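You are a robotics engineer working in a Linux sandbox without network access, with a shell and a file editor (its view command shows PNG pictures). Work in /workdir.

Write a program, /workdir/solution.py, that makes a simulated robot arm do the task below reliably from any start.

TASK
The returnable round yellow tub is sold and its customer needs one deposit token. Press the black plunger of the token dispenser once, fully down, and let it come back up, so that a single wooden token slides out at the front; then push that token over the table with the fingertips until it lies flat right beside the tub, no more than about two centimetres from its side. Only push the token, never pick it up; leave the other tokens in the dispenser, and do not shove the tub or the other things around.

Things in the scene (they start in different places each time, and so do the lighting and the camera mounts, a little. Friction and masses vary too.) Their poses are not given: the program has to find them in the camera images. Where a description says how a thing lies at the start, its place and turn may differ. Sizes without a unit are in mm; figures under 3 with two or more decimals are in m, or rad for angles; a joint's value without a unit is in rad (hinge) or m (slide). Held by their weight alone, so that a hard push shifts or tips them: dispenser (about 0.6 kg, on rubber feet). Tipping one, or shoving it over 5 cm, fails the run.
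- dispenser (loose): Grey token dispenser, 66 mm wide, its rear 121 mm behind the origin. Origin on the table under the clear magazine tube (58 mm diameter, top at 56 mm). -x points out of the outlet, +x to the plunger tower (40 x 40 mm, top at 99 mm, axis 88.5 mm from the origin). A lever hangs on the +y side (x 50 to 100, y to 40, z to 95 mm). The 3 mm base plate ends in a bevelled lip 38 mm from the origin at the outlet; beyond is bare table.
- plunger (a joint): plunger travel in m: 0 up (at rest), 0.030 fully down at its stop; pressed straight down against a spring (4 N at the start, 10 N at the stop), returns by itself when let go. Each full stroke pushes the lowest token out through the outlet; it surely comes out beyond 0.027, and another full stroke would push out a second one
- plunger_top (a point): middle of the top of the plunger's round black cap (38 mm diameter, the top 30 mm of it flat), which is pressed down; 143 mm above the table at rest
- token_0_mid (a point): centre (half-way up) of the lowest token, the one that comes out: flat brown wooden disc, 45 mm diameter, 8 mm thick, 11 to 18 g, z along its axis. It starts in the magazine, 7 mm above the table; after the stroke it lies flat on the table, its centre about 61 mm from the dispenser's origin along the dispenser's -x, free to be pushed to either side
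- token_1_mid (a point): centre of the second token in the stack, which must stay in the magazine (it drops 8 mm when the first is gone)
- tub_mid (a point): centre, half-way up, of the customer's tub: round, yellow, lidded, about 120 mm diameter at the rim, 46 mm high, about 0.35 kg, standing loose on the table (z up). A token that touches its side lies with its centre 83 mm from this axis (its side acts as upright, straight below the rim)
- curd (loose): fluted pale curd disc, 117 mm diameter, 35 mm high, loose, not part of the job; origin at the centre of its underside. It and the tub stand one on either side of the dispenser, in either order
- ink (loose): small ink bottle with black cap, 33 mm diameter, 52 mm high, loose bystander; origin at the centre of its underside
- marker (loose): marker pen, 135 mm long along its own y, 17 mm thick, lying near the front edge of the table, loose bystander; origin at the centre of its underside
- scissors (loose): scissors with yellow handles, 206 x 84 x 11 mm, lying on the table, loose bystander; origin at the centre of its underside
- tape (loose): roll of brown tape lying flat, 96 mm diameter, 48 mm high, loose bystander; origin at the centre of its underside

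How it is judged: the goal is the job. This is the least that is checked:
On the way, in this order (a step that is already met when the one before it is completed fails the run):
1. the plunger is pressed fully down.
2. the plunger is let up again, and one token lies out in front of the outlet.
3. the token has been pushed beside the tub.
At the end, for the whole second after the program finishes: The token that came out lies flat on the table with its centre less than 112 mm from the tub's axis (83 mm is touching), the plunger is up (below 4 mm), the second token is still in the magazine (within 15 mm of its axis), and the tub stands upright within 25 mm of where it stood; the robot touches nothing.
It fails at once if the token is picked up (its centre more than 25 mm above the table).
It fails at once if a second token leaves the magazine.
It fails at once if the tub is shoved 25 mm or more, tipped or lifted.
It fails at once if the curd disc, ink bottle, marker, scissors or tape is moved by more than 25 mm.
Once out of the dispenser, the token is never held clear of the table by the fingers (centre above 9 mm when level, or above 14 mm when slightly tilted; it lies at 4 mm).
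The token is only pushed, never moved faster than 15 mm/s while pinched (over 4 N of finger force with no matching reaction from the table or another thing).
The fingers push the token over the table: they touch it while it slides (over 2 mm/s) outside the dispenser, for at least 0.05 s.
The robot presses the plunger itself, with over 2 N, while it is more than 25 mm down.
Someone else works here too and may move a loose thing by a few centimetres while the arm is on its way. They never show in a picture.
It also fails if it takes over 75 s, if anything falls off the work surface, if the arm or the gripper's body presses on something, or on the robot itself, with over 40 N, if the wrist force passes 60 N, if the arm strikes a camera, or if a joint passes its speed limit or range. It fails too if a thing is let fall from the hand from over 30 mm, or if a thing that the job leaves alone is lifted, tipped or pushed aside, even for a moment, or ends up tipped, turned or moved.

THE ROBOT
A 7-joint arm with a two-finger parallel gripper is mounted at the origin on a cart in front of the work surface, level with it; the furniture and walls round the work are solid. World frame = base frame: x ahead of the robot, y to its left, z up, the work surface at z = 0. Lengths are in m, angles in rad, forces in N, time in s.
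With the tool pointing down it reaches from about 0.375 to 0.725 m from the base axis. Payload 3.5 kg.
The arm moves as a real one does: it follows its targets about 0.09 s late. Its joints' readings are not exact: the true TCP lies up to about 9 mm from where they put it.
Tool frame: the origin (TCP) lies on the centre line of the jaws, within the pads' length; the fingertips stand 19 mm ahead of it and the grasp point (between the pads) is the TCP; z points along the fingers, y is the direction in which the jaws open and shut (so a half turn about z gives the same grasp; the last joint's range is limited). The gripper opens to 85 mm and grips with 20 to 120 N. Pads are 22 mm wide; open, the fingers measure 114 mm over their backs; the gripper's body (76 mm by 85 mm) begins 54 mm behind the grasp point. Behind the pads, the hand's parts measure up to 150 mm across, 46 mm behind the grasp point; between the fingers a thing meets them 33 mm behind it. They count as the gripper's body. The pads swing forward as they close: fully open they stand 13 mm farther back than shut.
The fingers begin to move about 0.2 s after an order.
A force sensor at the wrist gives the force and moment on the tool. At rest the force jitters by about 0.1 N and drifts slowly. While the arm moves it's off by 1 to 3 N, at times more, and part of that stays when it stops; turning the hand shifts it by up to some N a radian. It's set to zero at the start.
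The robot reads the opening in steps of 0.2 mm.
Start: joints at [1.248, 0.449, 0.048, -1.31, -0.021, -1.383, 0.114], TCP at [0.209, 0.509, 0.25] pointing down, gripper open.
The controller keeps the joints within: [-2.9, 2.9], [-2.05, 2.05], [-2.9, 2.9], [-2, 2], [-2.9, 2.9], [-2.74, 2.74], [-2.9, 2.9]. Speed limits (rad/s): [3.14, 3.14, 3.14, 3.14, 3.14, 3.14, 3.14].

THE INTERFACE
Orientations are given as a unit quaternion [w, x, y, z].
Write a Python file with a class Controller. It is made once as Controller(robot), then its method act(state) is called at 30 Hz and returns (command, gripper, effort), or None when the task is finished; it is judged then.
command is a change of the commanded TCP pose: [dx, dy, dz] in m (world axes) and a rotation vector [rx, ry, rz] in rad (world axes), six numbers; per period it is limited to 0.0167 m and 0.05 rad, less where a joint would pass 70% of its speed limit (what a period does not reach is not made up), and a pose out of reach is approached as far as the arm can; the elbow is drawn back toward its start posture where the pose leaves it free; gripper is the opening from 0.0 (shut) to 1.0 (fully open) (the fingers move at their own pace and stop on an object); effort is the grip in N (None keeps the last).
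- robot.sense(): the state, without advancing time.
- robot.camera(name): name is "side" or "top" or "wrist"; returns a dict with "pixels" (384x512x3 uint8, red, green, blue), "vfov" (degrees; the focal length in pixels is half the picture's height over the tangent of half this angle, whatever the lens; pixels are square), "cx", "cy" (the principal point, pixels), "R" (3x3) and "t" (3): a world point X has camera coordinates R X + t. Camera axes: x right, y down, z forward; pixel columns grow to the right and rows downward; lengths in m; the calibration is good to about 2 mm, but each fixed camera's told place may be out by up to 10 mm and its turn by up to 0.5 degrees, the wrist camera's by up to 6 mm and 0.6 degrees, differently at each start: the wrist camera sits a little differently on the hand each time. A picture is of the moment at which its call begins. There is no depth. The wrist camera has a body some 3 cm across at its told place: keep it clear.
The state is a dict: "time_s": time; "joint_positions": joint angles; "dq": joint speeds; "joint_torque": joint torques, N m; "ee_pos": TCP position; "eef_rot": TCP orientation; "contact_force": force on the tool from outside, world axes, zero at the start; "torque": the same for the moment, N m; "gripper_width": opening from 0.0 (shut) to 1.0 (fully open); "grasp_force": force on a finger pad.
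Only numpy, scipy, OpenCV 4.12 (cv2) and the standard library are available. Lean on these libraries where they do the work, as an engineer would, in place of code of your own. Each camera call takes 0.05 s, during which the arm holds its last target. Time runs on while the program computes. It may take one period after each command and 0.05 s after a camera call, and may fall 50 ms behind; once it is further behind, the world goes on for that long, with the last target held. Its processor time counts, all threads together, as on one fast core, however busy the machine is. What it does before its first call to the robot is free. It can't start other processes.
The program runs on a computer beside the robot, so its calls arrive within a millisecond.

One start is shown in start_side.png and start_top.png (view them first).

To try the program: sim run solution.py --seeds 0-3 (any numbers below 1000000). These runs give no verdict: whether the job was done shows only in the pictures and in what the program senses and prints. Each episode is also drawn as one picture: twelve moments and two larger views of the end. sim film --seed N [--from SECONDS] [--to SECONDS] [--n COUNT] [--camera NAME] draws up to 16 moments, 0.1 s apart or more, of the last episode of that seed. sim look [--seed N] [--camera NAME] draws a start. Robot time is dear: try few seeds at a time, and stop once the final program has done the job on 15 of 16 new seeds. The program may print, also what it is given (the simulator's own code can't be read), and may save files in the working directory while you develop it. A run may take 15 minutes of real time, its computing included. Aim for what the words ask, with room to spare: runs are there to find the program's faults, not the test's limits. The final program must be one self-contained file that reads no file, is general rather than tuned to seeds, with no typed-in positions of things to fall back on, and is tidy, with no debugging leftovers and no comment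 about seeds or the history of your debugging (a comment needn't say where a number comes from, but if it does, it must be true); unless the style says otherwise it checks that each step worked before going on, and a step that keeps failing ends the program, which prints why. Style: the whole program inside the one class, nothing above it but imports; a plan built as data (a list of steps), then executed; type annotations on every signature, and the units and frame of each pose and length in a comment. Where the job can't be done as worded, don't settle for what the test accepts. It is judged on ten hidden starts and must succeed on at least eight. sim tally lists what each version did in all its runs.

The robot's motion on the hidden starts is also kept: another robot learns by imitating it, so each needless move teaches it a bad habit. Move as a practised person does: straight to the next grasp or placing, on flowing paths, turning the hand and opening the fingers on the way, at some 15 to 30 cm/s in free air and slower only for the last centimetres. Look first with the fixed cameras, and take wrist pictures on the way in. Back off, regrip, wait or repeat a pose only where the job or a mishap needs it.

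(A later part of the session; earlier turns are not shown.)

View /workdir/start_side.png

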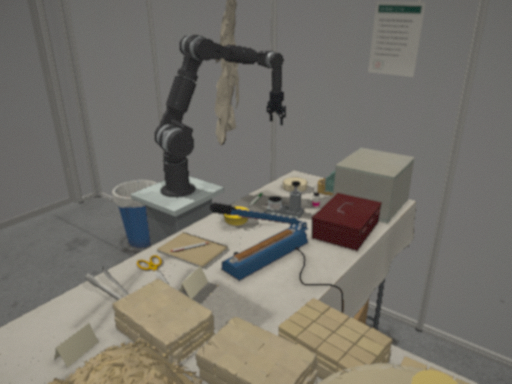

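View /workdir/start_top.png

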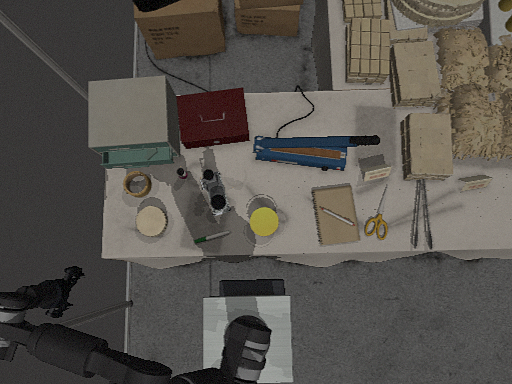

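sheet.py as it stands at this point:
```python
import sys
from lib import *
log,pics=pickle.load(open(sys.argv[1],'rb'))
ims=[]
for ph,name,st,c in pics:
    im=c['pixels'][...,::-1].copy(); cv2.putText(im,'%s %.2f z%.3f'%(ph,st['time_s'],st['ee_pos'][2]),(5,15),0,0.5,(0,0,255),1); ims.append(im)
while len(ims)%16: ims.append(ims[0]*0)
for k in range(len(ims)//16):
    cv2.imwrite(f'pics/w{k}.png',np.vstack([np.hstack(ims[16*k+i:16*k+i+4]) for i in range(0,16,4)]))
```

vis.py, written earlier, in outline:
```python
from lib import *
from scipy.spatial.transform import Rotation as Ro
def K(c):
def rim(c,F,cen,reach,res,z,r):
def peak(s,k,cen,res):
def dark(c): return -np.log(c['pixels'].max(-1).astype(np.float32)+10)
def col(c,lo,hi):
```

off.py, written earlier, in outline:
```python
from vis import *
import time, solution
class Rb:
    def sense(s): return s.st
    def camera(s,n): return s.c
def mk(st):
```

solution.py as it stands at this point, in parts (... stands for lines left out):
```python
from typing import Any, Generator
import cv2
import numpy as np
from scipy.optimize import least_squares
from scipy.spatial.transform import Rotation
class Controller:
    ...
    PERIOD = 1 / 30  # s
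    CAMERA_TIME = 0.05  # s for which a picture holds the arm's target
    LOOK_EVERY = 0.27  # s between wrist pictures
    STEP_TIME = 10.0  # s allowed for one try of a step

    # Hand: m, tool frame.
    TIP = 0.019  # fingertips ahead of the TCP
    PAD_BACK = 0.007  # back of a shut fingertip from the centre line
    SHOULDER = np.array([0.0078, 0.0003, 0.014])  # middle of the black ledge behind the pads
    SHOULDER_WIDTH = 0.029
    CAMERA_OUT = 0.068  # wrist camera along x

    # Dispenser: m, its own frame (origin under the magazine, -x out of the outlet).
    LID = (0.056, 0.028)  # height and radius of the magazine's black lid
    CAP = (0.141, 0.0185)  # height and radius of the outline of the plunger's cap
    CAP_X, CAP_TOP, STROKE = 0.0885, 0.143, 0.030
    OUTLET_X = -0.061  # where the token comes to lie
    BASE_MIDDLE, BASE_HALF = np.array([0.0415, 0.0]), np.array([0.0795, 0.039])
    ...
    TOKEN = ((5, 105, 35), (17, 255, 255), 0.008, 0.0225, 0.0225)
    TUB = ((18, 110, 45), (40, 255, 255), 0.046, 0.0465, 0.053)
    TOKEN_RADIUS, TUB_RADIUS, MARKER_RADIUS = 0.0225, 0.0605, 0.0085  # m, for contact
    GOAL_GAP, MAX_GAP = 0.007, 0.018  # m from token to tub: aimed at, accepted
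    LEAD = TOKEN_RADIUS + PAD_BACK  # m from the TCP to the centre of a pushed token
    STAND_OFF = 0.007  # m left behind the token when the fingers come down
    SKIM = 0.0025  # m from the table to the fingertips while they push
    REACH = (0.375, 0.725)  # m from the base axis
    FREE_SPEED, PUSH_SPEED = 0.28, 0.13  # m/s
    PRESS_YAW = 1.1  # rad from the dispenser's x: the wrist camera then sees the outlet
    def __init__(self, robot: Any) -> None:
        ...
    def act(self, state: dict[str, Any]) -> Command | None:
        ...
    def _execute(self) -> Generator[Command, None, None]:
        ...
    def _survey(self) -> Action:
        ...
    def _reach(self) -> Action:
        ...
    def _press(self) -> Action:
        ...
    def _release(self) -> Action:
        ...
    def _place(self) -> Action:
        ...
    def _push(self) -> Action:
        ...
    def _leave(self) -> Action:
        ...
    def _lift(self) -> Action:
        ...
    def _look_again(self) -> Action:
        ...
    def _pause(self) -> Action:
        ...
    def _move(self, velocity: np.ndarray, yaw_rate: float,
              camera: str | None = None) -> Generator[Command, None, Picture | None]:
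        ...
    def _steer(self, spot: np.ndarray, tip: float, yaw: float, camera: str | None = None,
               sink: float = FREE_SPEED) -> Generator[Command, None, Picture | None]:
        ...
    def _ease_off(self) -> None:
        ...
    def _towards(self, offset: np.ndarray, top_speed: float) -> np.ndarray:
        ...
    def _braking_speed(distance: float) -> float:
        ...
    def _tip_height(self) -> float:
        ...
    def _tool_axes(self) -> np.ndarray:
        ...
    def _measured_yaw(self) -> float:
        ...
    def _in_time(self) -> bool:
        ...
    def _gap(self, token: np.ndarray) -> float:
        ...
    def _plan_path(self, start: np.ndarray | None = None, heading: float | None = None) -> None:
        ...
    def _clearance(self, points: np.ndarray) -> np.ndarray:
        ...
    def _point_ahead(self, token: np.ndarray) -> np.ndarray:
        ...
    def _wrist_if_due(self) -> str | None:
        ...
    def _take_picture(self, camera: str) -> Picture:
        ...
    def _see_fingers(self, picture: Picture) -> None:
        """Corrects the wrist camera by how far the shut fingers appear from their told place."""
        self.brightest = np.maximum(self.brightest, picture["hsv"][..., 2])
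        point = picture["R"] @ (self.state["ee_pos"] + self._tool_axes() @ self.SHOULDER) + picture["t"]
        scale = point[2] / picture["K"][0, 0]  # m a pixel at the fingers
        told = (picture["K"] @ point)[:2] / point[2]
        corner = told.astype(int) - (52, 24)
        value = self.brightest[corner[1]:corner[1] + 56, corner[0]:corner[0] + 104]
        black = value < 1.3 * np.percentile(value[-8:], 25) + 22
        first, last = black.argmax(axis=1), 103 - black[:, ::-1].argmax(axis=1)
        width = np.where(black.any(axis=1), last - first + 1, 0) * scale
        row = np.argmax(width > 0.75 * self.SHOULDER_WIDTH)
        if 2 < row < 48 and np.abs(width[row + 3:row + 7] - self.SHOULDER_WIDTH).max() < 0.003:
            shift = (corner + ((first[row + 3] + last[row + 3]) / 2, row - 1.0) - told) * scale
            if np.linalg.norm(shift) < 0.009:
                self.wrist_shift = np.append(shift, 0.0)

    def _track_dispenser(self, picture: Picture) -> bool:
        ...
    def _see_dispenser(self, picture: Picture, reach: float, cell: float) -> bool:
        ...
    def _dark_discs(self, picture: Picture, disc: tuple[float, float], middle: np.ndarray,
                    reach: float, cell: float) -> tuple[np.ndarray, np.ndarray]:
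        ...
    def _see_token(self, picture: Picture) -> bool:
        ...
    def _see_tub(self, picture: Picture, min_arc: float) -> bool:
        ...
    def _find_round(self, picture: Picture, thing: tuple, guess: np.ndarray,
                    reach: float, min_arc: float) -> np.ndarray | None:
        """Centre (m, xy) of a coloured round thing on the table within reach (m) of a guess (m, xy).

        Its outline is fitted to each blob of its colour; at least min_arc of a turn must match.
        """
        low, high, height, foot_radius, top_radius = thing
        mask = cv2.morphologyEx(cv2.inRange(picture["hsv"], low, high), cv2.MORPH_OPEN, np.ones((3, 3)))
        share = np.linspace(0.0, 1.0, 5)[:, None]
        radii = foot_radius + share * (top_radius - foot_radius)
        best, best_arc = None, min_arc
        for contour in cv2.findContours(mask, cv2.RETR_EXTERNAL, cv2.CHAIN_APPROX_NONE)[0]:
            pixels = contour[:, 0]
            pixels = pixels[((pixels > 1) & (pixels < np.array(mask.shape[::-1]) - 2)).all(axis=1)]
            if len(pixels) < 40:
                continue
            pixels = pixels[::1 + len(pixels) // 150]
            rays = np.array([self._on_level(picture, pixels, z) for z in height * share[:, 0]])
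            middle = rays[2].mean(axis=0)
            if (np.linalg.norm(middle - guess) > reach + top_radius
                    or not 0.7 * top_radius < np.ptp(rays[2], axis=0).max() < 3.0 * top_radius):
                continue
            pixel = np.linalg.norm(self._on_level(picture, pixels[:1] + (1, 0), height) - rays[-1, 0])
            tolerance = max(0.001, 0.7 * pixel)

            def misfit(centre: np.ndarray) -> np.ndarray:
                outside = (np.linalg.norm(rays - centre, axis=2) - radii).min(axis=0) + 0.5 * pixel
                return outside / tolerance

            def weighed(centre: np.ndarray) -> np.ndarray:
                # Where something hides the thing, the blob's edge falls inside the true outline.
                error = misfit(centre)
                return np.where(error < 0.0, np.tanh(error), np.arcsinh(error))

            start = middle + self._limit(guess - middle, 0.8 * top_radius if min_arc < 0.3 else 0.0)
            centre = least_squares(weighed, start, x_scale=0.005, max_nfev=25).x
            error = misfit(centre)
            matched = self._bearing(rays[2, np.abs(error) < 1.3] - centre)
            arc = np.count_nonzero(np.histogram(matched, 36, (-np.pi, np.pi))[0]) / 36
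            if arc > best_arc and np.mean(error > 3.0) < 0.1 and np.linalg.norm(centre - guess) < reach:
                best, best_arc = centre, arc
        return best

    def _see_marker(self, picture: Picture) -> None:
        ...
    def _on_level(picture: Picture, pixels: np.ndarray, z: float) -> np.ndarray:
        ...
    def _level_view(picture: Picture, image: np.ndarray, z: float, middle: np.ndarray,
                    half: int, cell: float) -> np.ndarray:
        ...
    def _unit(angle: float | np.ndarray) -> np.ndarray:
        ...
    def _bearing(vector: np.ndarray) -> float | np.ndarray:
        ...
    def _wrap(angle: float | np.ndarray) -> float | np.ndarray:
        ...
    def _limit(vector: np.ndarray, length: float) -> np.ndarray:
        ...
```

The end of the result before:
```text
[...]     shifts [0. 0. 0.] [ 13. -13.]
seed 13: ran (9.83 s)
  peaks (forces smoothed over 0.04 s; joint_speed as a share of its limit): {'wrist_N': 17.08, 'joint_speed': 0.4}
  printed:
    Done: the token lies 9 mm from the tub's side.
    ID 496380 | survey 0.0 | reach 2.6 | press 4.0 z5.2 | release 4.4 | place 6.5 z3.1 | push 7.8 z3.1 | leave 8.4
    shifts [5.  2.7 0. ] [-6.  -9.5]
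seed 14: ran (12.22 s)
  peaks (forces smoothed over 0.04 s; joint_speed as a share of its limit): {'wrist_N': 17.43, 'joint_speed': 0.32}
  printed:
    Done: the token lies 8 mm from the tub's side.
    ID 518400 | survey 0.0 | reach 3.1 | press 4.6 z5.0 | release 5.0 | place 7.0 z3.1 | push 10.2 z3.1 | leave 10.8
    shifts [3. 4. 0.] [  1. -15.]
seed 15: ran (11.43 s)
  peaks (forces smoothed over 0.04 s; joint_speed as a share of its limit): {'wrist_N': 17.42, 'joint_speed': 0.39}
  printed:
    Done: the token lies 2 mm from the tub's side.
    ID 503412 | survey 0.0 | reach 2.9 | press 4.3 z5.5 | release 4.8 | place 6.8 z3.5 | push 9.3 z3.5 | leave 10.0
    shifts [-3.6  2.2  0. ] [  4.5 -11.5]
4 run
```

```bash
cd /workdir; python3 sheet.py d/r511339.pkl; python3 plot.py 511339 496380 518400 503412; cat > push.py <<'E'
import sys
from vis import *
import solution; C=solution.Controller
for n in sys.argv[1:]:
    log,pics=pickle.load(open(f'd/r{n}.pkl','rb')); k=0; print(n)
    for ph,st,p,d in log:
        if d['npic']>k:
            k=d['npic']; ph,nm,s0,c=pics[k-1]
            if ph in('place','push','leave') and nm=='wrist':
                R=Ro.from_quat(np.roll(s0['eef_rot'],-1)).as_matrix(); h=np.arctan2(R[1,0],R[0,0])-d['turn']; o=d['token']-s0['ee_pos'][:2]
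                print(' ',ph,'%.2f lon %.1f lat %.1f head %.0f'%(s0['time_s'],1000*o@C._unit(h),1000*o@C._unit(h+np.pi/2),np.degrees(h)),'tub',d['tub'],'gap %.1f'%(1000*np.linalg.norm(d['tub']-d['token'])-83))
E
python3 push.py 511339 496380 518400 503412
```

View /workdir/pics/w0.png

View /workdir/pics/p.png

```text
511339
  place 5.32 lon -30.6 lat -66.2 head -65 tub [ 0.3998 -0.1474] gap 51.4
  place 5.60 lon 17.6 lat -36.7 head -83 tub [ 0.3998 -0.1474] gap 51.4
  place 5.88 lon 33.6 lat -16.9 head -101 tub [ 0.3998 -0.1474] gap 53.8
  place 6.17 lon 35.2 lat -3.9 head -113 tub [ 0.3998 -0.1474] gap 56.4
  push 6.85 lon 34.7 lat -1.3 head -116 tub [ 0.3998 -0.1474] gap 57.8
  push 7.13 lon 29.5 lat 0.0 head -116 tub [ 0.3998 -0.1474] gap 51.0
  push 7.42 lon 29.5 lat -0.0 head -120 tub [ 0.3998 -0.1474] gap 21.1
  push 7.70 lon 29.5 lat -0.0 head -121 tub [ 0.3955 -0.1377] gap -1.0
  push 8.38 lon 41.9 lat -7.9 head -122 tub [ 0.395  -0.1387] gap -0.2
  leave 8.47 lon 42.0 lat -8.1 head -122 tub [ 0.395  -0.1386] gap -0.3
496380
  place 5.00 lon 58.0 lat 39.7 head 122 tub [0.4574 0.3212] gap 118.8
  place 5.28 lon 36.5 lat 10.4 head 104 tub [0.4574 0.3212] gap 118.9
  place 5.57 lon 34.4 lat 2.1 head 90 tub [0.4574 0.3212] gap 119.1
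  push 6.52 lon 38.3 lat 1.4 head 87 tub [0.4574 0.3212] gap 118.3
  push 6.80 lon 34.9 lat 1.0 head 86 tub [0.4574 0.3212] gap 108.4
  push 7.08 lon 29.9 lat 1.6 head 85 tub [0.4574 0.3212] gap 79.1
  push 7.37 lon 29.9 lat 1.6 head 85 tub [0.4589 0.323 ] gap 44.8
  push 7.65 lon 29.7 lat 0.4 head 86 tub [0.4601 0.3224] gap 14.7
  leave 8.43 lon 37.1 lat -0.9 head 86 tub [0.4617 0.3214] gap 8.5
518400
  place 5.58 lon 61.7 lat 38.9 head 143 tub [0.4087 0.3526] gap 323.9
  place 5.87 lon 37.7 lat 11.1 head 125 tub [0.4087 0.3526] gap 323.2
  place 6.15 lon 37.9 lat 4.8 head 115 tub [0.4087 0.3526] gap 323.4
  push 7.07 lon 36.6 lat -2.2 head 113 tub [0.4087 0.3526] gap 323.5
  push 7.35 lon 35.0 lat 0.4 head 113 tub [0.4087 0.3526] gap 311.7
  push 7.63 lon 29.5 lat 0.0 head 110 tub [0.4087 0.3526] gap 286.5
  push 7.92 lon 29.3 lat 2.0 head 105 tub [0.4087 0.3526] gap 255.1
  push 8.20 lon 29.5 lat 0.0 head 99 tub [0.4087 0.3526] gap 222.5
  push 8.48 lon 29.3 lat 0.6 head 97 tub [0.4087 0.3526] gap 187.9
  push 8.77 lon 29.3 lat 0.6 head 95 tub [0.4087 0.3526] gap 153.9
  push 9.05 lon 29.3 lat 0.7 head 91 tub [0.4087 0.3526] gap 119.9
  push 9.33 lon 29.3 lat 1.1 head 88 tub [0.4087 0.3526] gap 85.7
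  push 9.62 lon 29.2 lat 0.6 head 84 tub [0.4173 0.3568] gap 58.0
  push 9.90 lon 29.3 lat 0.4 head 82 tub [0.4178 0.3559] gap 23.5
  leave 10.82 lon 37.1 lat 1.1 head 82 tub [0.4193 0.3551] gap 8.4
503412
  place 5.32 lon 60.6 lat 39.1 head 114 tub [0.4124 0.4062] gap 257.6
  place 5.60 lon 38.0 lat 11.9 head 97 tub [0.4124 0.4062] gap 258.7
  place 5.88 lon 34.7 lat 2.1 head 88 tub [0.4124 0.4062] gap 259.6
  push 6.80 lon 37.8 lat -0.2 head 83 tub [0.4124 0.4062] gap 259.3
  push 7.08 lon 35.9 lat -2.2 head 86 tub [0.4124 0.4062] gap 250.2
  push 7.37 lon 30.8 lat -1.0 head 95 tub [0.4124 0.4062] gap 222.9
  push 7.65 lon 30.2 lat -0.6 head 102 tub [0.4124 0.4062] gap 194.1
  push 7.93 lon 30.1 lat -0.8 head 104 tub [0.4124 0.4062] gap 157.9
  push 8.22 lon 30.0 lat -0.6 head 106 tub [0.4124 0.4062] gap 123.8
  push 8.50 lon 30.0 lat -0.7 head 107 tub [0.4124 0.4062] gap 86.5
  push 8.78 lon 30.1 lat -0.4 head 108 tub [0.4124 0.4062] gap 54.0
  push 9.07 lon 30.0 lat -0.8 head 109 tub [0.4153 0.414 ] gap 24.7
  push 9.35 lon 30.1 lat -0.3 head 110 tub [0.4161 0.4136] gap 10.6
  leave 10.03 lon 38.9 lat 0.1 head 110 tub [0.4193 0.4105] gap 2.4
```

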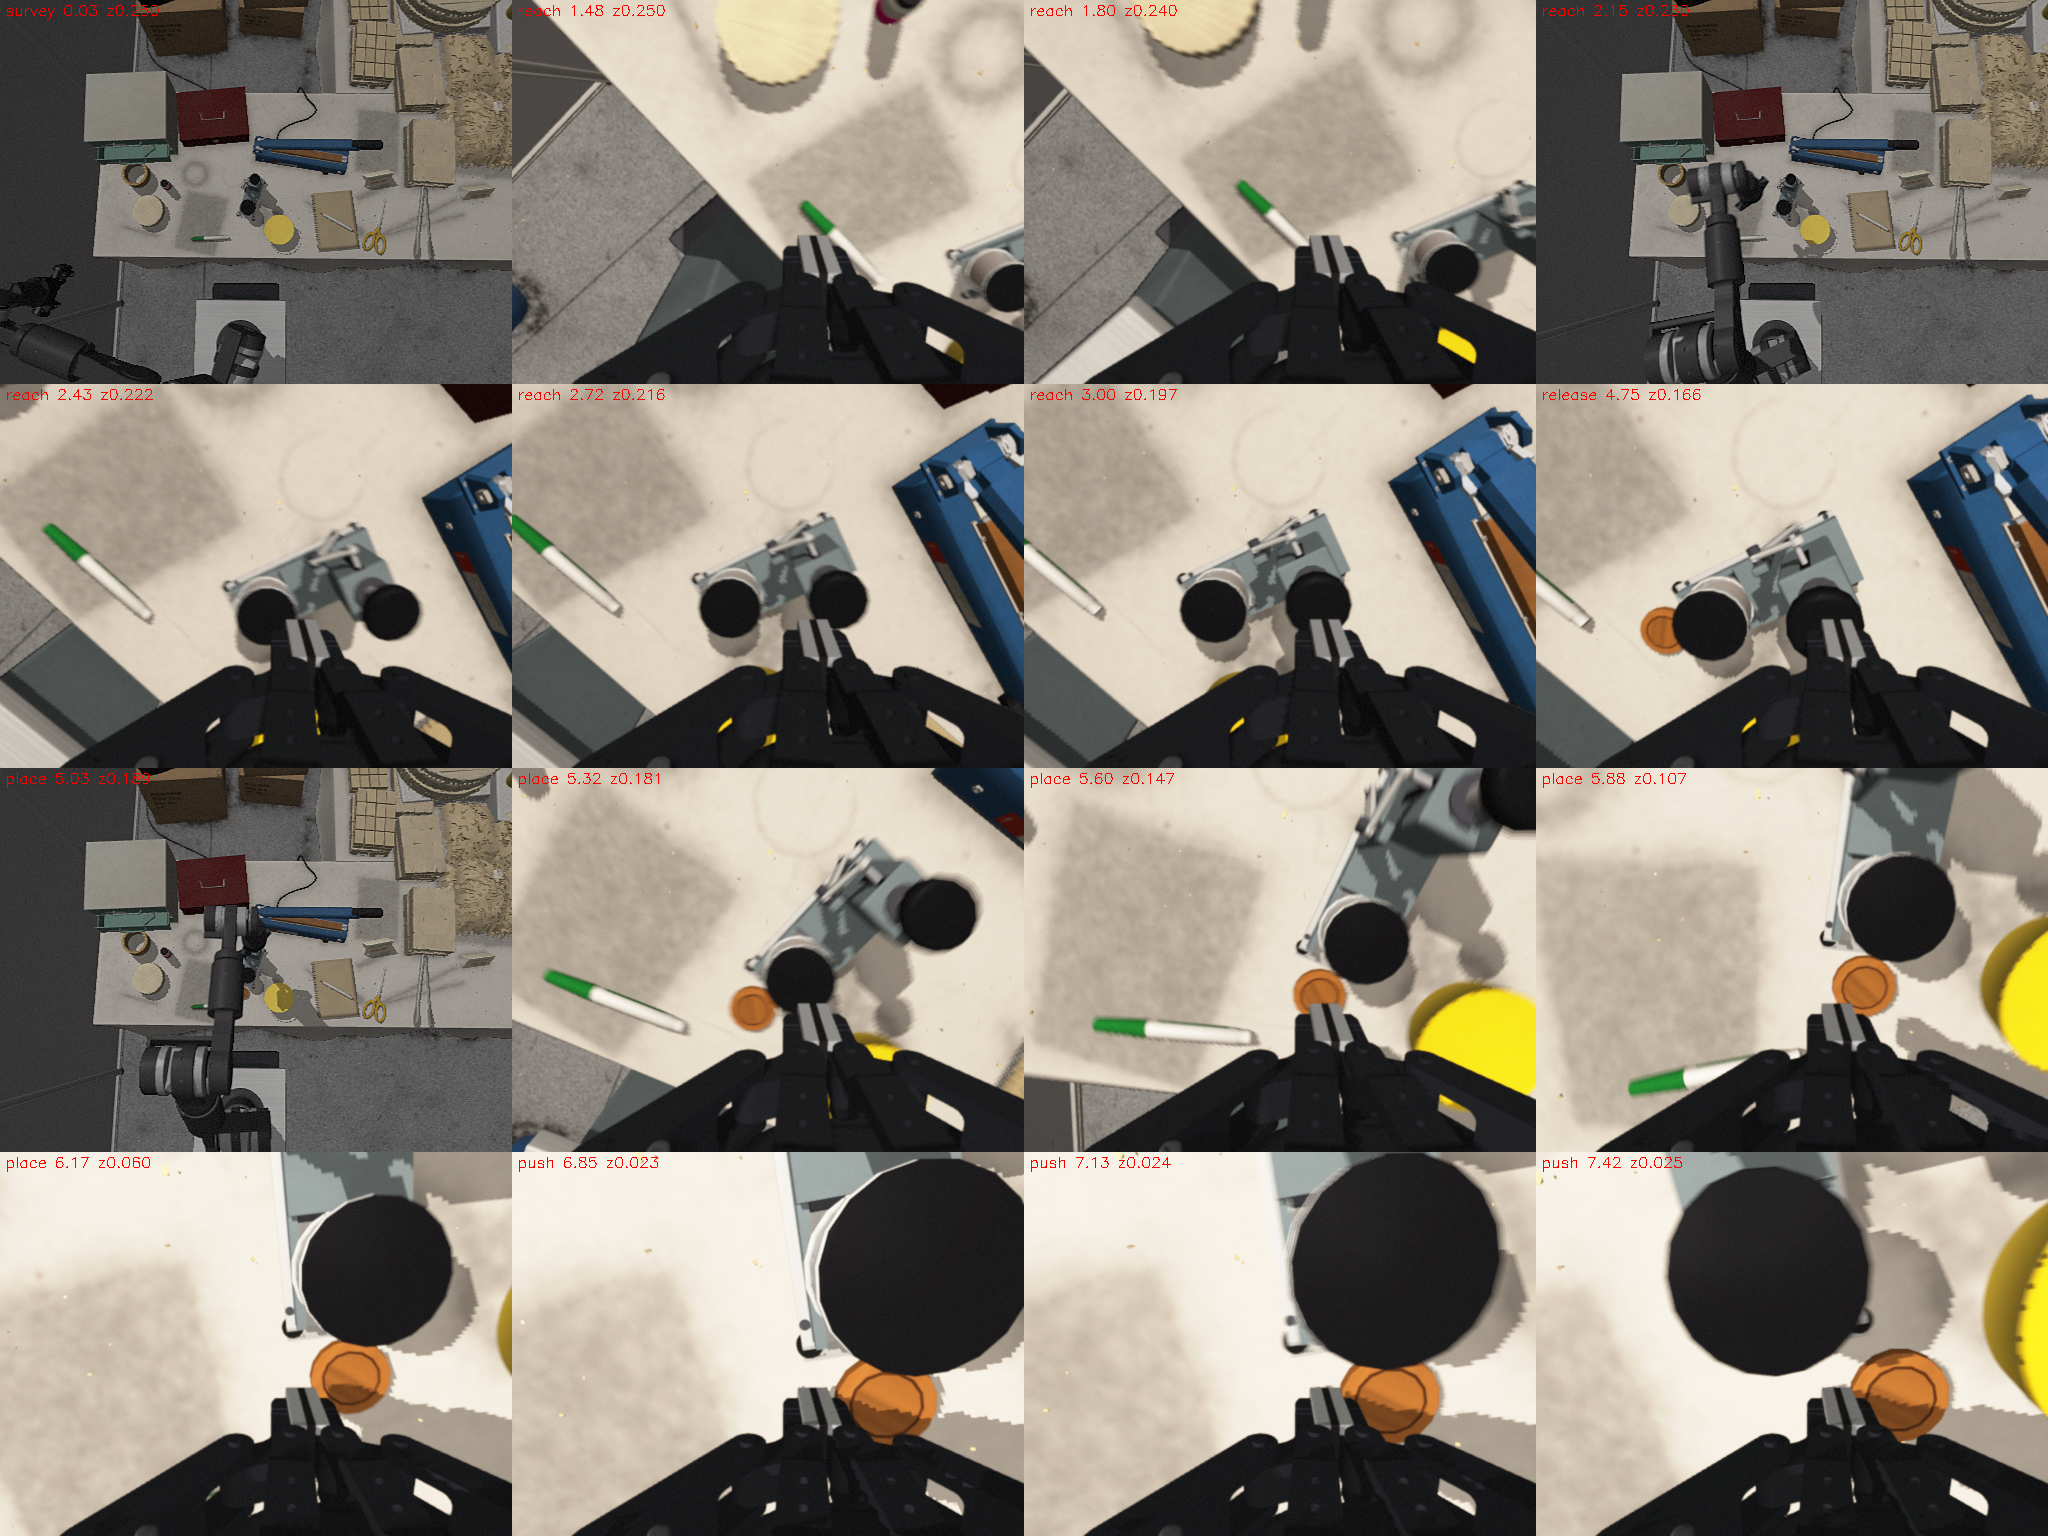

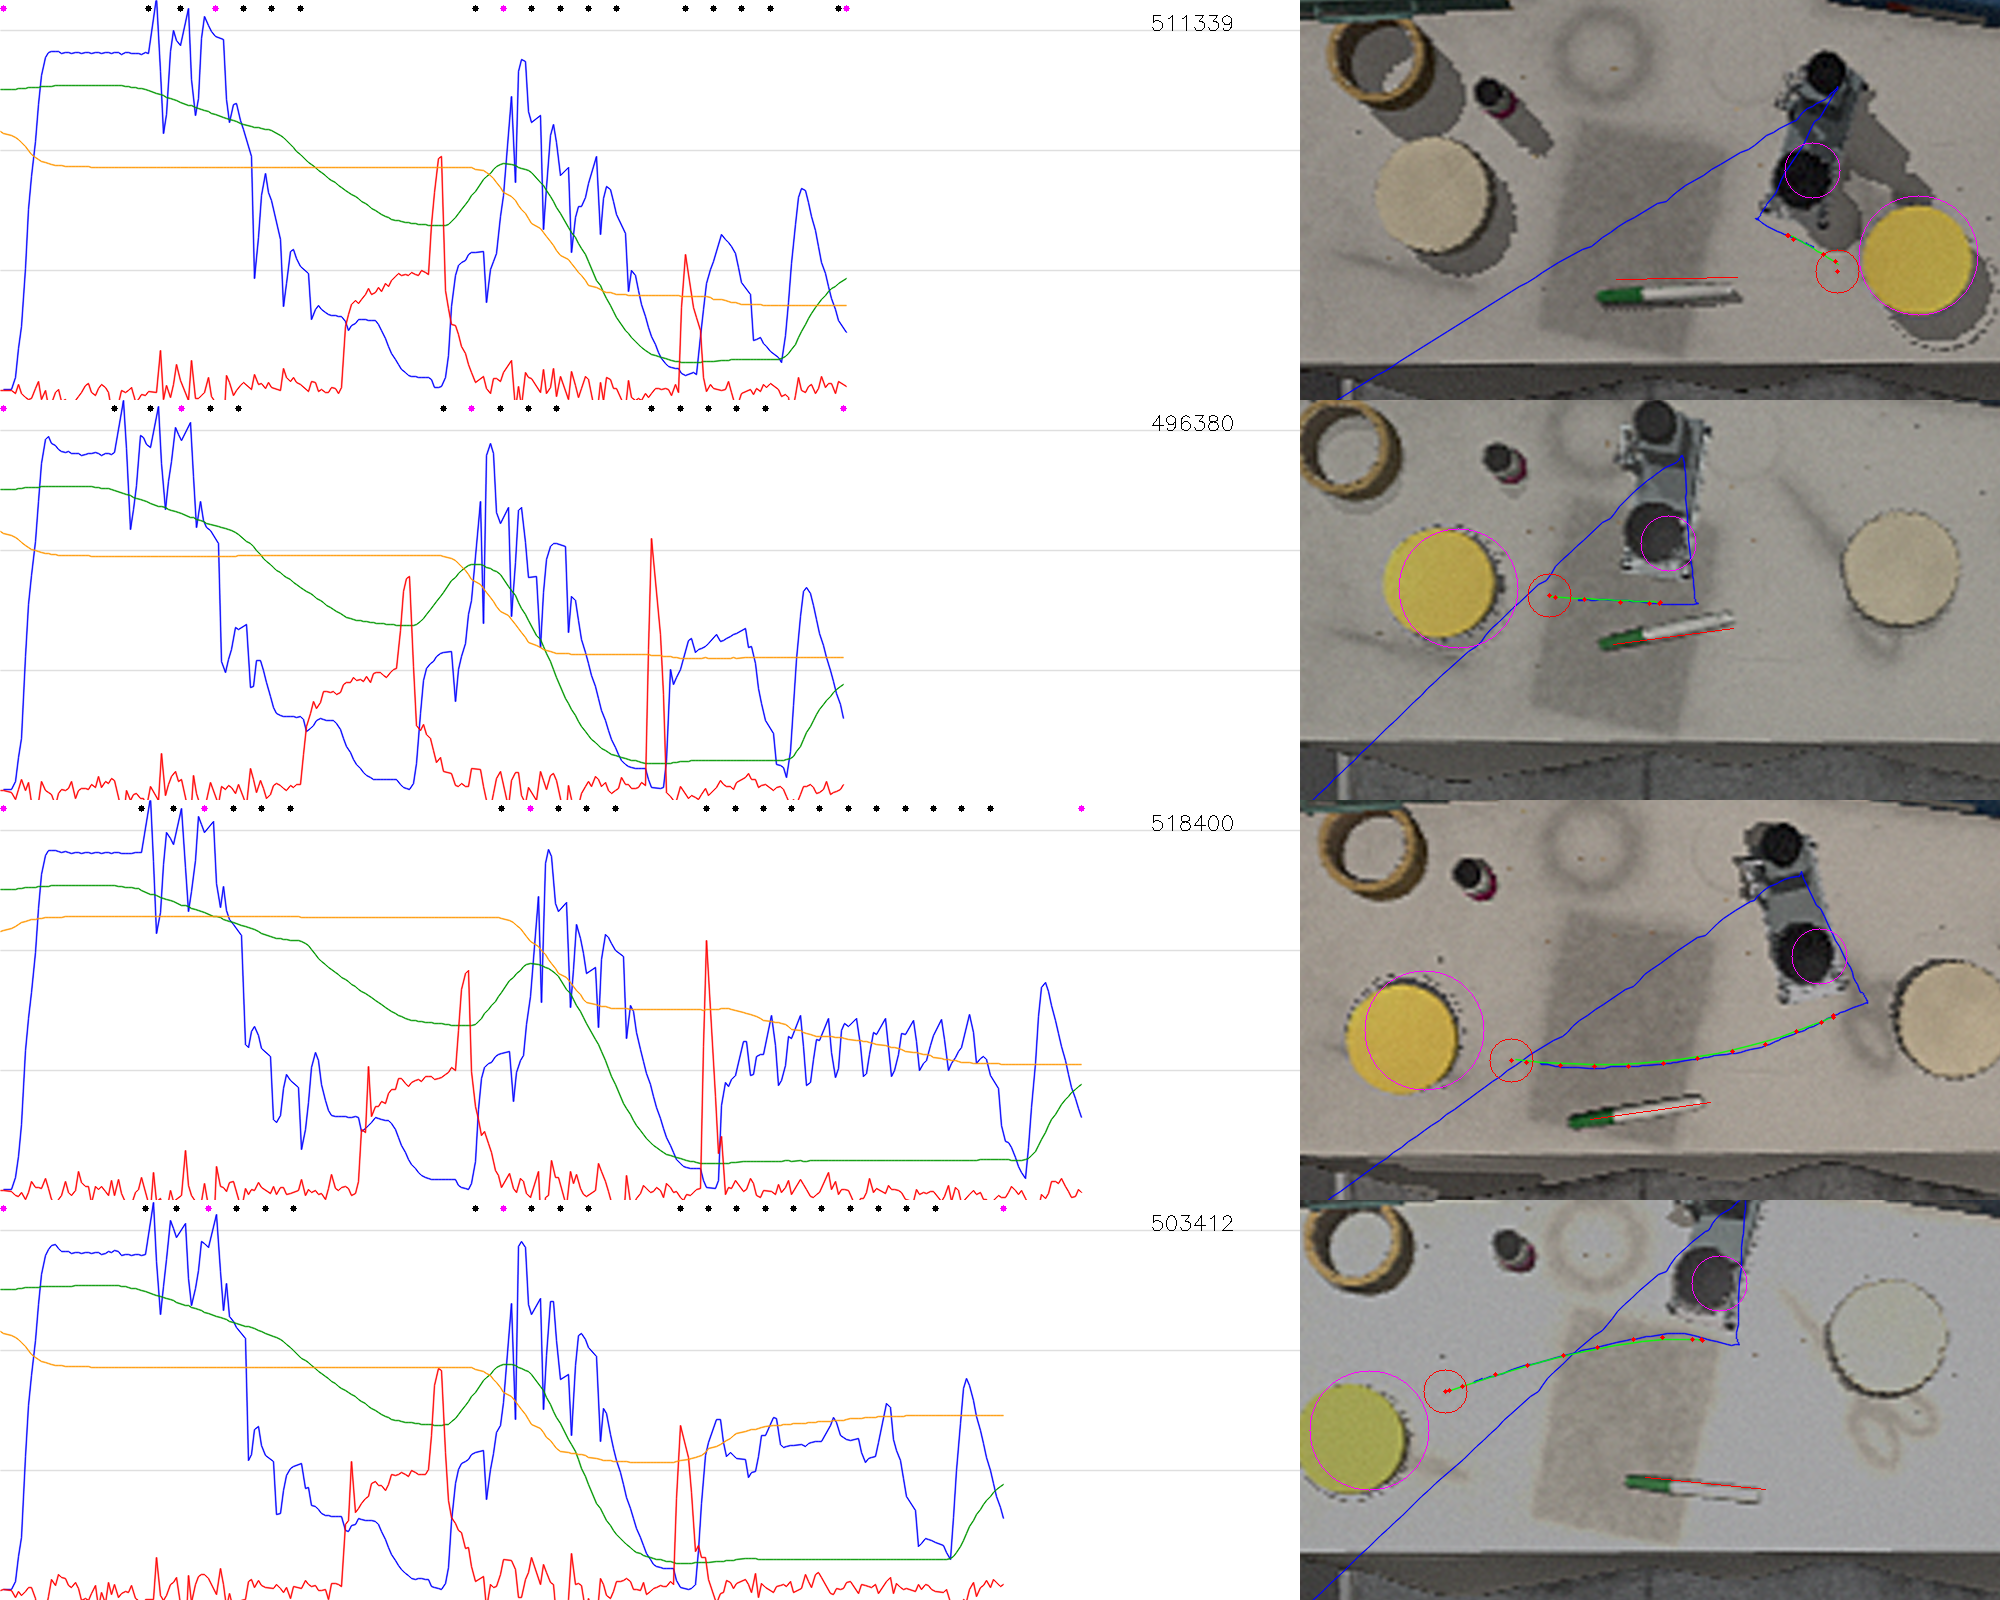

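```bash
cd /workdir; cat > dbg.py <<'E'
from off import *
import glob
ims=[]
for f in sorted(glob.glob('d/r*.pkl')):
    log,pics=pickle.load(open(f,'rb')); W=[(st,c) for ph,nm,st,c in pics if nm=='wrist']
    B=0; row=[]
    for i,(st,c) in enumerate(W):
        B=np.maximum(B,cv2.blur(c['pixels'],(3,3)).max(-1))
        if i in(0,2,len(W)-1): row.append(cv2.resize(cv2.applyColorMap(np.clip(B[210:290,240:370]*2.0,0,255).astype(np.uint8),cv2.COLORMAP_JET),None,fx=3,fy=3,interpolation=0))
    ims.append(np.hstack(row)); print(f)
cv2.imwrite('pics/b.png',np.vstack(ims))
E
python3 dbg.py
```

View /workdir/pics/b.png

```text
d/r491414.pkl
d/r496380.pkl
d/r497933.pkl
d/r503412.pkl
d/r511339.pkl
d/r518400.pkl
```

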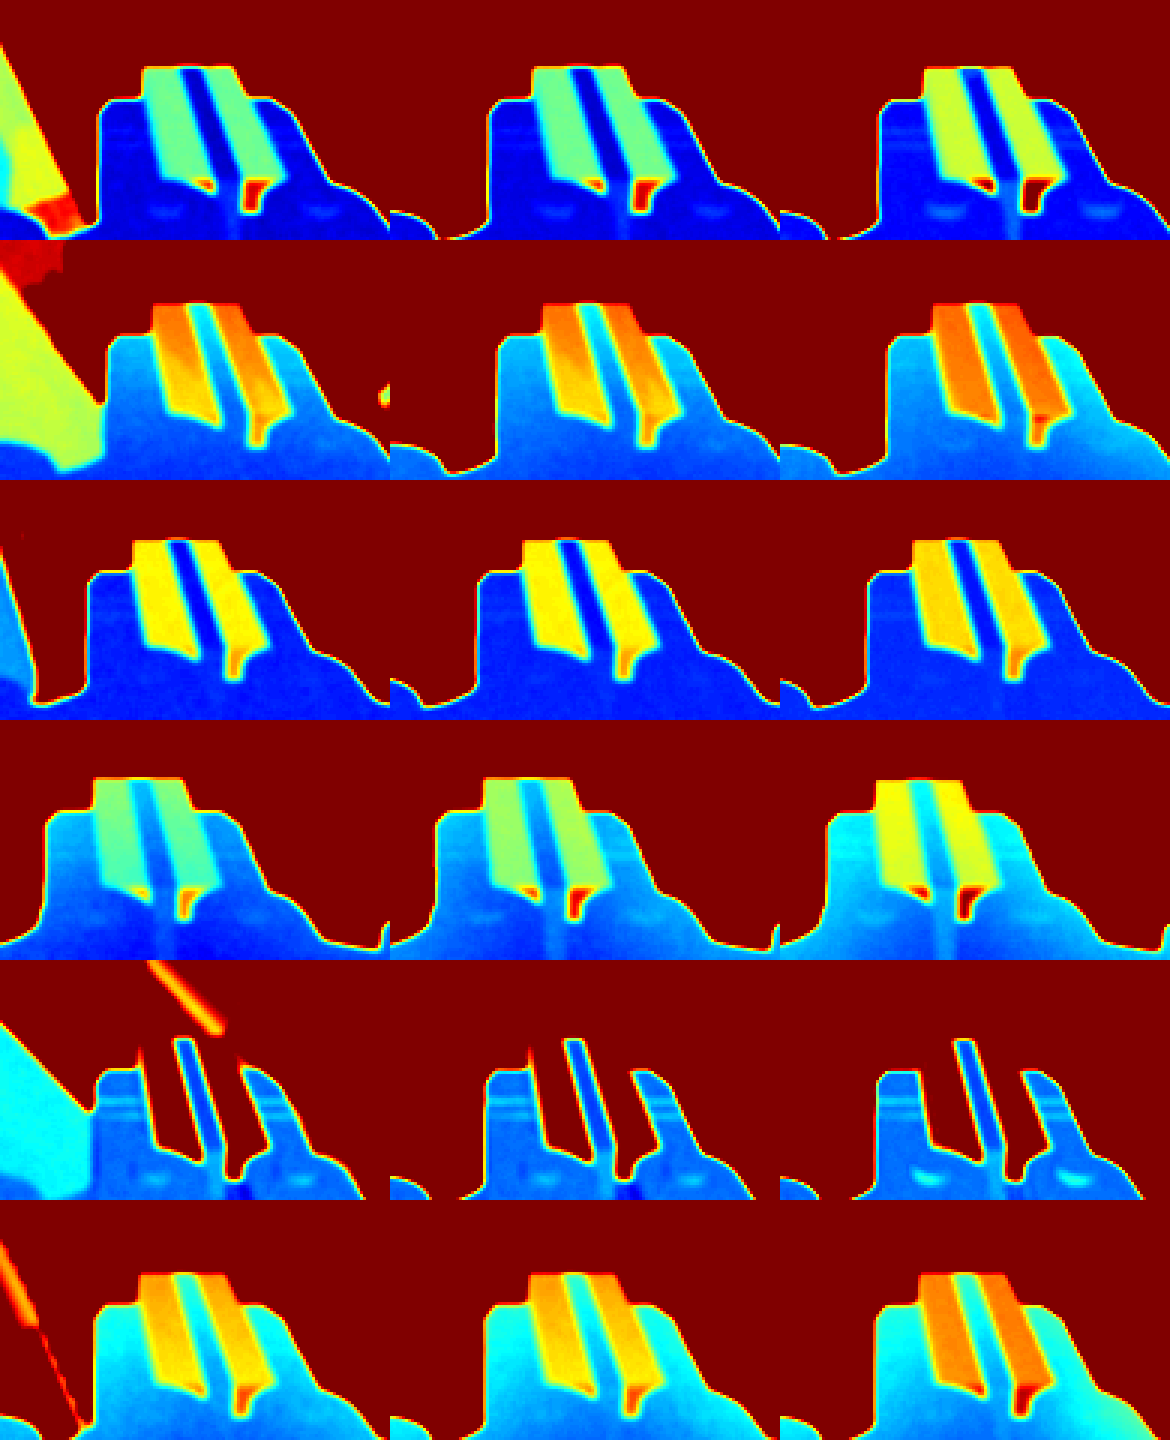

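```bash
cd /workdir; python3 - <<'E'
s=open('solution.py').read()
def rep(a,b):
    global s
    assert s.count(a)==1,a
    s=s.replace(a,b)
rep("SHOULDER_WIDTH = 0.029","SHOULDER_WIDTH = 0.028")
rep("black = value < 1.3 * np.percentile(value[-8:], 25) + 22","black = value < 0.7 * np.percentile(value[-8:], 25) + 0.3 * np.median(value[:8])")
rep("self.SHOULDER_WIDTH).max() < 0.003","self.SHOULDER_WIDTH).max() < 0.004")
rep("np.linalg.norm(shift) < 0.009","np.linalg.norm(shift) < 0.01")
rep("row - 1.0)","row - 0.5)")
open('solution.py','w').write(s)
d=s.replace("            if arc > best_arc and","            print('     fit',thing[2],centre,'arc %.2f out %.2f n %d'%(arc,np.mean(error>3),len(error)),'start',start)\n            if arc > best_arc and").replace("        if 2 < row < 48","        print('   w',row,(width[row+3:row+7]*1000).round(1),end=' ')\n        if 2 < row < 48")
open('sdbg.py','w').write(d)
E
cat > dbg.py <<'E'
from off import *
import glob, sdbg, sys
for f in sorted(glob.glob('d/r*.pkl')):
    log,pics=pickle.load(open(f,'rb')); print(f)
    r=Rb(); r.st=pics[0][2]; C=sdbg.Controller(r); W=[(ph,st,c) for ph,nm,st,c in pics if nm=='wrist']
    R0=None
    for i,(ph,st,c) in enumerate(W):
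        R=Ro.from_quat(np.roll(st['eef_rot'],-1)).as_matrix()
        if i in (0,1,2,len(W)-1):
            c=dict(c); c['t']=-c['R']@(st['ee_pos']+R@[0.067515,-0.016577,-0.123353]); r.c=c; C.state=st; C._take_picture('wrist'); print(C.wrist_shift)
for n in ('511339','518400'):
    log,pics=pickle.load(open(f'd/r{n}.pkl','rb'))
    for ph,nm,st,c in pics:
        if nm=='wrist' and ph in('place','push','leave'):
            d=[l[3] for l in log if l[1]['time_s']>=st['time_s']-1e-6][0]
            p=dict(c); p['hsv']=cv2.cvtColor(cv2.blur(c['pixels'],(3,3)),cv2.COLOR_RGB2HSV); print(ph,st['time_s'],d['token'],d['tub'])
            C._find_round(p,C.TOKEN,d['token'],.07,.35); C._find_round(p,C.TUB,d['tub'],.08,.14)
E
python3 dbg.py
```

```text
d/r491414.pkl
   w 23 [33.5 34.  34.  34.4] [0. 0. 0.]
   w 33 [27.4 28.2 28.7 29.1] [0.0041 0.0034 0.    ]
   w 33 [27.4 28.2 28.7 29.1] [0.0041 0.0034 0.    ]
   w 33 [27.4 28.2 28.7 29.1] [0.0041 0.0034 0.    ]
d/r496380.pkl
   w 21 [30.9 30.9 31.3 31.3] [-0.0078 -0.0019  0.    ]
   w 32 [27.4 27.8 28.2 28.7] [0.005  0.0029 0.    ]
   w 32 [27.4 27.8 28.2 28.7] [0.005  0.0029 0.    ]
   w 32 [27.4 27.8 28.2 28.7] [0.005  0.0029 0.    ]
d/r497933.pkl
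   w 30 [26.5 27.8 28.2 40.1] [0. 0. 0.]
   w 30 [26.5 27.8 28.2 28.7] [0.0019 0.002  0.    ]
   w 30 [26.5 27.8 28.2 28.7] [0.0019 0.002  0.    ]
   w 30 [26.5 27.8 28.2 28.7] [0.0019 0.002  0.    ]
d/r503412.pkl
   w 31 [27.8 28.7 28.7 29.1] [-0.0036  0.0025  0.    ]
   w 31 [27.8 28.7 28.7 29.1] [-0.0036  0.0025  0.    ]
   w 31 [27.8 28.7 28.7 28.7] [-0.0036  0.0025  0.    ]
   w 31 [27.8 28.7 28.7 29.1] [-0.0036  0.0025  0.    ]
d/r511339.pkl
   w 26 [27.4 27.8 27.8 27.8] [-0.0095  0.0003  0.    ]
   w 37 [26.5 26.9 27.4 27.4] [0.0028 0.0051 0.    ]
   w 37 [26.5 26.9 27.4 27.4] [0.0028 0.0051 0.    ]
   w 37 [26.5 26.9 27.4 27.4] [0.0028 0.0051 0.    ]
d/r518400.pkl
   w 24 [31.3 31.8 31.3 31.8] [-0.0071 -0.0006  0.    ]
   w 35 [26.9 27.4 28.2 28.2] [0.003  0.0042 0.    ]
   w 35 [26.9 27.4 28.2 28.2] [0.003  0.0042 0.    ]
   w 35 [26.5 27.4 27.8 27.8] [0.0033 0.0042 0.    ]
place 5.3167 [ 0.4185 -0.0143] [ 0.3998 -0.1474]
     fit 0.008 [ 0.4185 -0.0143] arc 0.61 out 0.00 n 127 start [ 0.4174 -0.0135]
     fit 0.046 [ 0.3941 -0.1423] arc 0.17 out 0.00 n 107 start [ 0.3998 -0.1474]
place 5.6 [ 0.4185 -0.0143] [ 0.3998 -0.1474]
     fit 0.008 [ 0.4183 -0.0113] arc 0.33 out 0.00 n 78 start [ 0.418  -0.0115]
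     fit 0.046 [ 0.3945 -0.1418] arc 0.42 out 0.00 n 141 start [ 0.3998 -0.1474]
place 5.8833 [ 0.4143 -0.0114] [ 0.3998 -0.1474]
     fit 0.008 [ 0.4143 -0.0114] arc 0.53 out 0.00 n 90 start [ 0.4156 -0.0106]
     fit 0.046 [ 0.3931 -0.1387] arc 0.39 out 0.00 n 96 start [ 0.3998 -0.1396]
place 6.1667 [ 0.4143 -0.0087] [ 0.3998 -0.1474]
     fit 0.008 [ 0.4143 -0.0087] arc 0.47 out 0.00 n 110 start [ 0.416  -0.0093]
     fit 0.046 [ 0.4162 -0.1278] arc 0.06 out 0.00 n 81 start [ 0.407  -0.1221]
push 6.85 [ 0.4144 -0.0073] [ 0.3998 -0.1474]
     fit 0.008 [ 0.4144 -0.0073] arc 0.39 out 0.00 n 136 start [ 0.4147 -0.01  ]
push 7.1333 [ 0.4108 -0.0139] [ 0.3998 -0.1474]
     fit 0.008 [ 0.4123 -0.0192] arc 0.31 out 0.00 n 132 start [ 0.4105 -0.0182]
push 7.4167 [ 0.3959 -0.0434] [ 0.3998 -0.1474]
     fit 0.008 [ 0.3975 -0.0486] arc 0.28 out 0.00 n 129 start [ 0.3972 -0.048 ]
     fit 0.046 [ 0.412  -0.1312] arc 0.11 out 0.00 n 108 start [ 0.4048 -0.1331]
push 7.7 [ 0.3888 -0.0559] [ 0.3955 -0.1377]
     fit 0.008 [ 0.3879 -0.0606] arc 0.25 out 0.00 n 128 start [ 0.3867 -0.0596]
     fit 0.046 [ 0.3955 -0.1377] arc 0.36 out 0.00 n 100 start [ 0.3956 -0.1374]
push 8.3833 [ 0.3781 -0.0577] [ 0.395  -0.1387]
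     fit 0.008 [ 0.3781 -0.0577] arc 0.61 out 0.00 n 96 start [ 0.3793 -0.058 ]
     fit 0.046 [ 0.395  -0.1387] arc 0.47 out 0.00 n 114 start [ 0.395  -0.1387]
leave 8.4667 [ 0.3782 -0.0577] [ 0.395  -0.1386]
     fit 0.008 [ 0.3782 -0.0577] arc 0.61 out 0.00 n 94 start [ 0.3794 -0.0579]
     fit 0.046 [ 0.395  -0.1386] arc 0.47 out 0.00 n 115 start [ 0.395  -0.1386]
place 5.5833 [ 0.4309 -0.0537] [0.4087 0.3526]
     fit 0.008 [ 0.4309 -0.0537] arc 0.50 out 0.00 n 129 start [ 0.4313 -0.0531]
place 5.8667 [ 0.4344 -0.0528] [0.4087 0.3526]
     fit 0.008 [ 0.4344 -0.0528] arc 0.61 out 0.00 n 78 start [ 0.433  -0.0528]
place 6.15 [ 0.4323 -0.0532] [0.4087 0.3526]
     fit 0.008 [ 0.4323 -0.0532] arc 0.56 out 0.00 n 97 start [ 0.4334 -0.0532]
push 7.0667 [ 0.4346 -0.0531] [0.4087 0.3526]
     fit 0.008 [ 0.4346 -0.0531] arc 0.58 out 0.00 n 137 start [ 0.432  -0.0534]
push 7.35 [ 0.4279 -0.0417] [0.4087 0.3526]
     fit 0.008 [ 0.4279 -0.0417] arc 0.58 out 0.00 n 140 start [ 0.4289 -0.0415]
push 7.6333 [ 0.4189 -0.0168] [0.4087 0.3526]
     fit 0.008 [ 0.4209 -0.0146] arc 0.31 out 0.00 n 137 start [ 0.4198 -0.0158]
push 7.9167 [0.4059 0.0145] [0.4087 0.3526]
     fit 0.008 [0.4059 0.0145] arc 0.53 out 0.00 n 136 start [0.4084 0.0161]
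push 8.2 [0.3981 0.0473] [0.4087 0.3526]
     fit 0.008 [0.4005 0.0491] arc 0.33 out 0.00 n 138 start [0.3993 0.0482]
push 8.4833 [0.3914 0.0822] [0.4087 0.3526]
     fit 0.008 [0.3914 0.0822] arc 0.61 out 0.00 n 139 start [0.3934 0.0833]
push 8.7667 [0.387  0.1167] [0.4087 0.3526]
     fit 0.008 [0.387  0.1167] arc 0.61 out 0.00 n 138 start [0.3891 0.1175]
push 9.05 [0.384  0.1512] [0.4087 0.3526]
     fit 0.008 [0.384  0.1512] arc 0.61 out 0.00 n 138 start [0.3862 0.152 ]
push 9.3333 [0.3833 0.1858] [0.4087 0.3526]
     fit 0.008 [0.3833 0.1858] arc 0.61 out 0.00 n 138 start [0.3856 0.1865]
push 9.6167 [0.3841 0.2198] [0.4173 0.3568]
     fit 0.008 [0.3841 0.2198] arc 0.61 out 0.00 n 139 start [0.3862 0.2203]
     fit 0.046 [0.4265 0.3451] arc 0.08 out 0.00 n 137 start [0.4165 0.3407]
push 9.9 [0.3872 0.2539] [0.4178 0.3559]
     fit 0.008 [0.3872 0.2539] arc 0.64 out 0.00 n 139 start [0.3892 0.2543]
     fit 0.046 [0.4178 0.3559] arc 0.39 out 0.00 n 105 start [0.4178 0.3559]
leave 10.8167 [0.3899 0.2685] [0.4193 0.3551]
     fit 0.008 [0.3899 0.2685] arc 0.83 out 0.00 n 97 start [0.3904 0.2684]
     fit 0.046 [0.4193 0.3551] arc 0.56 out 0.00 n 132 start [0.4193 0.3551]
```

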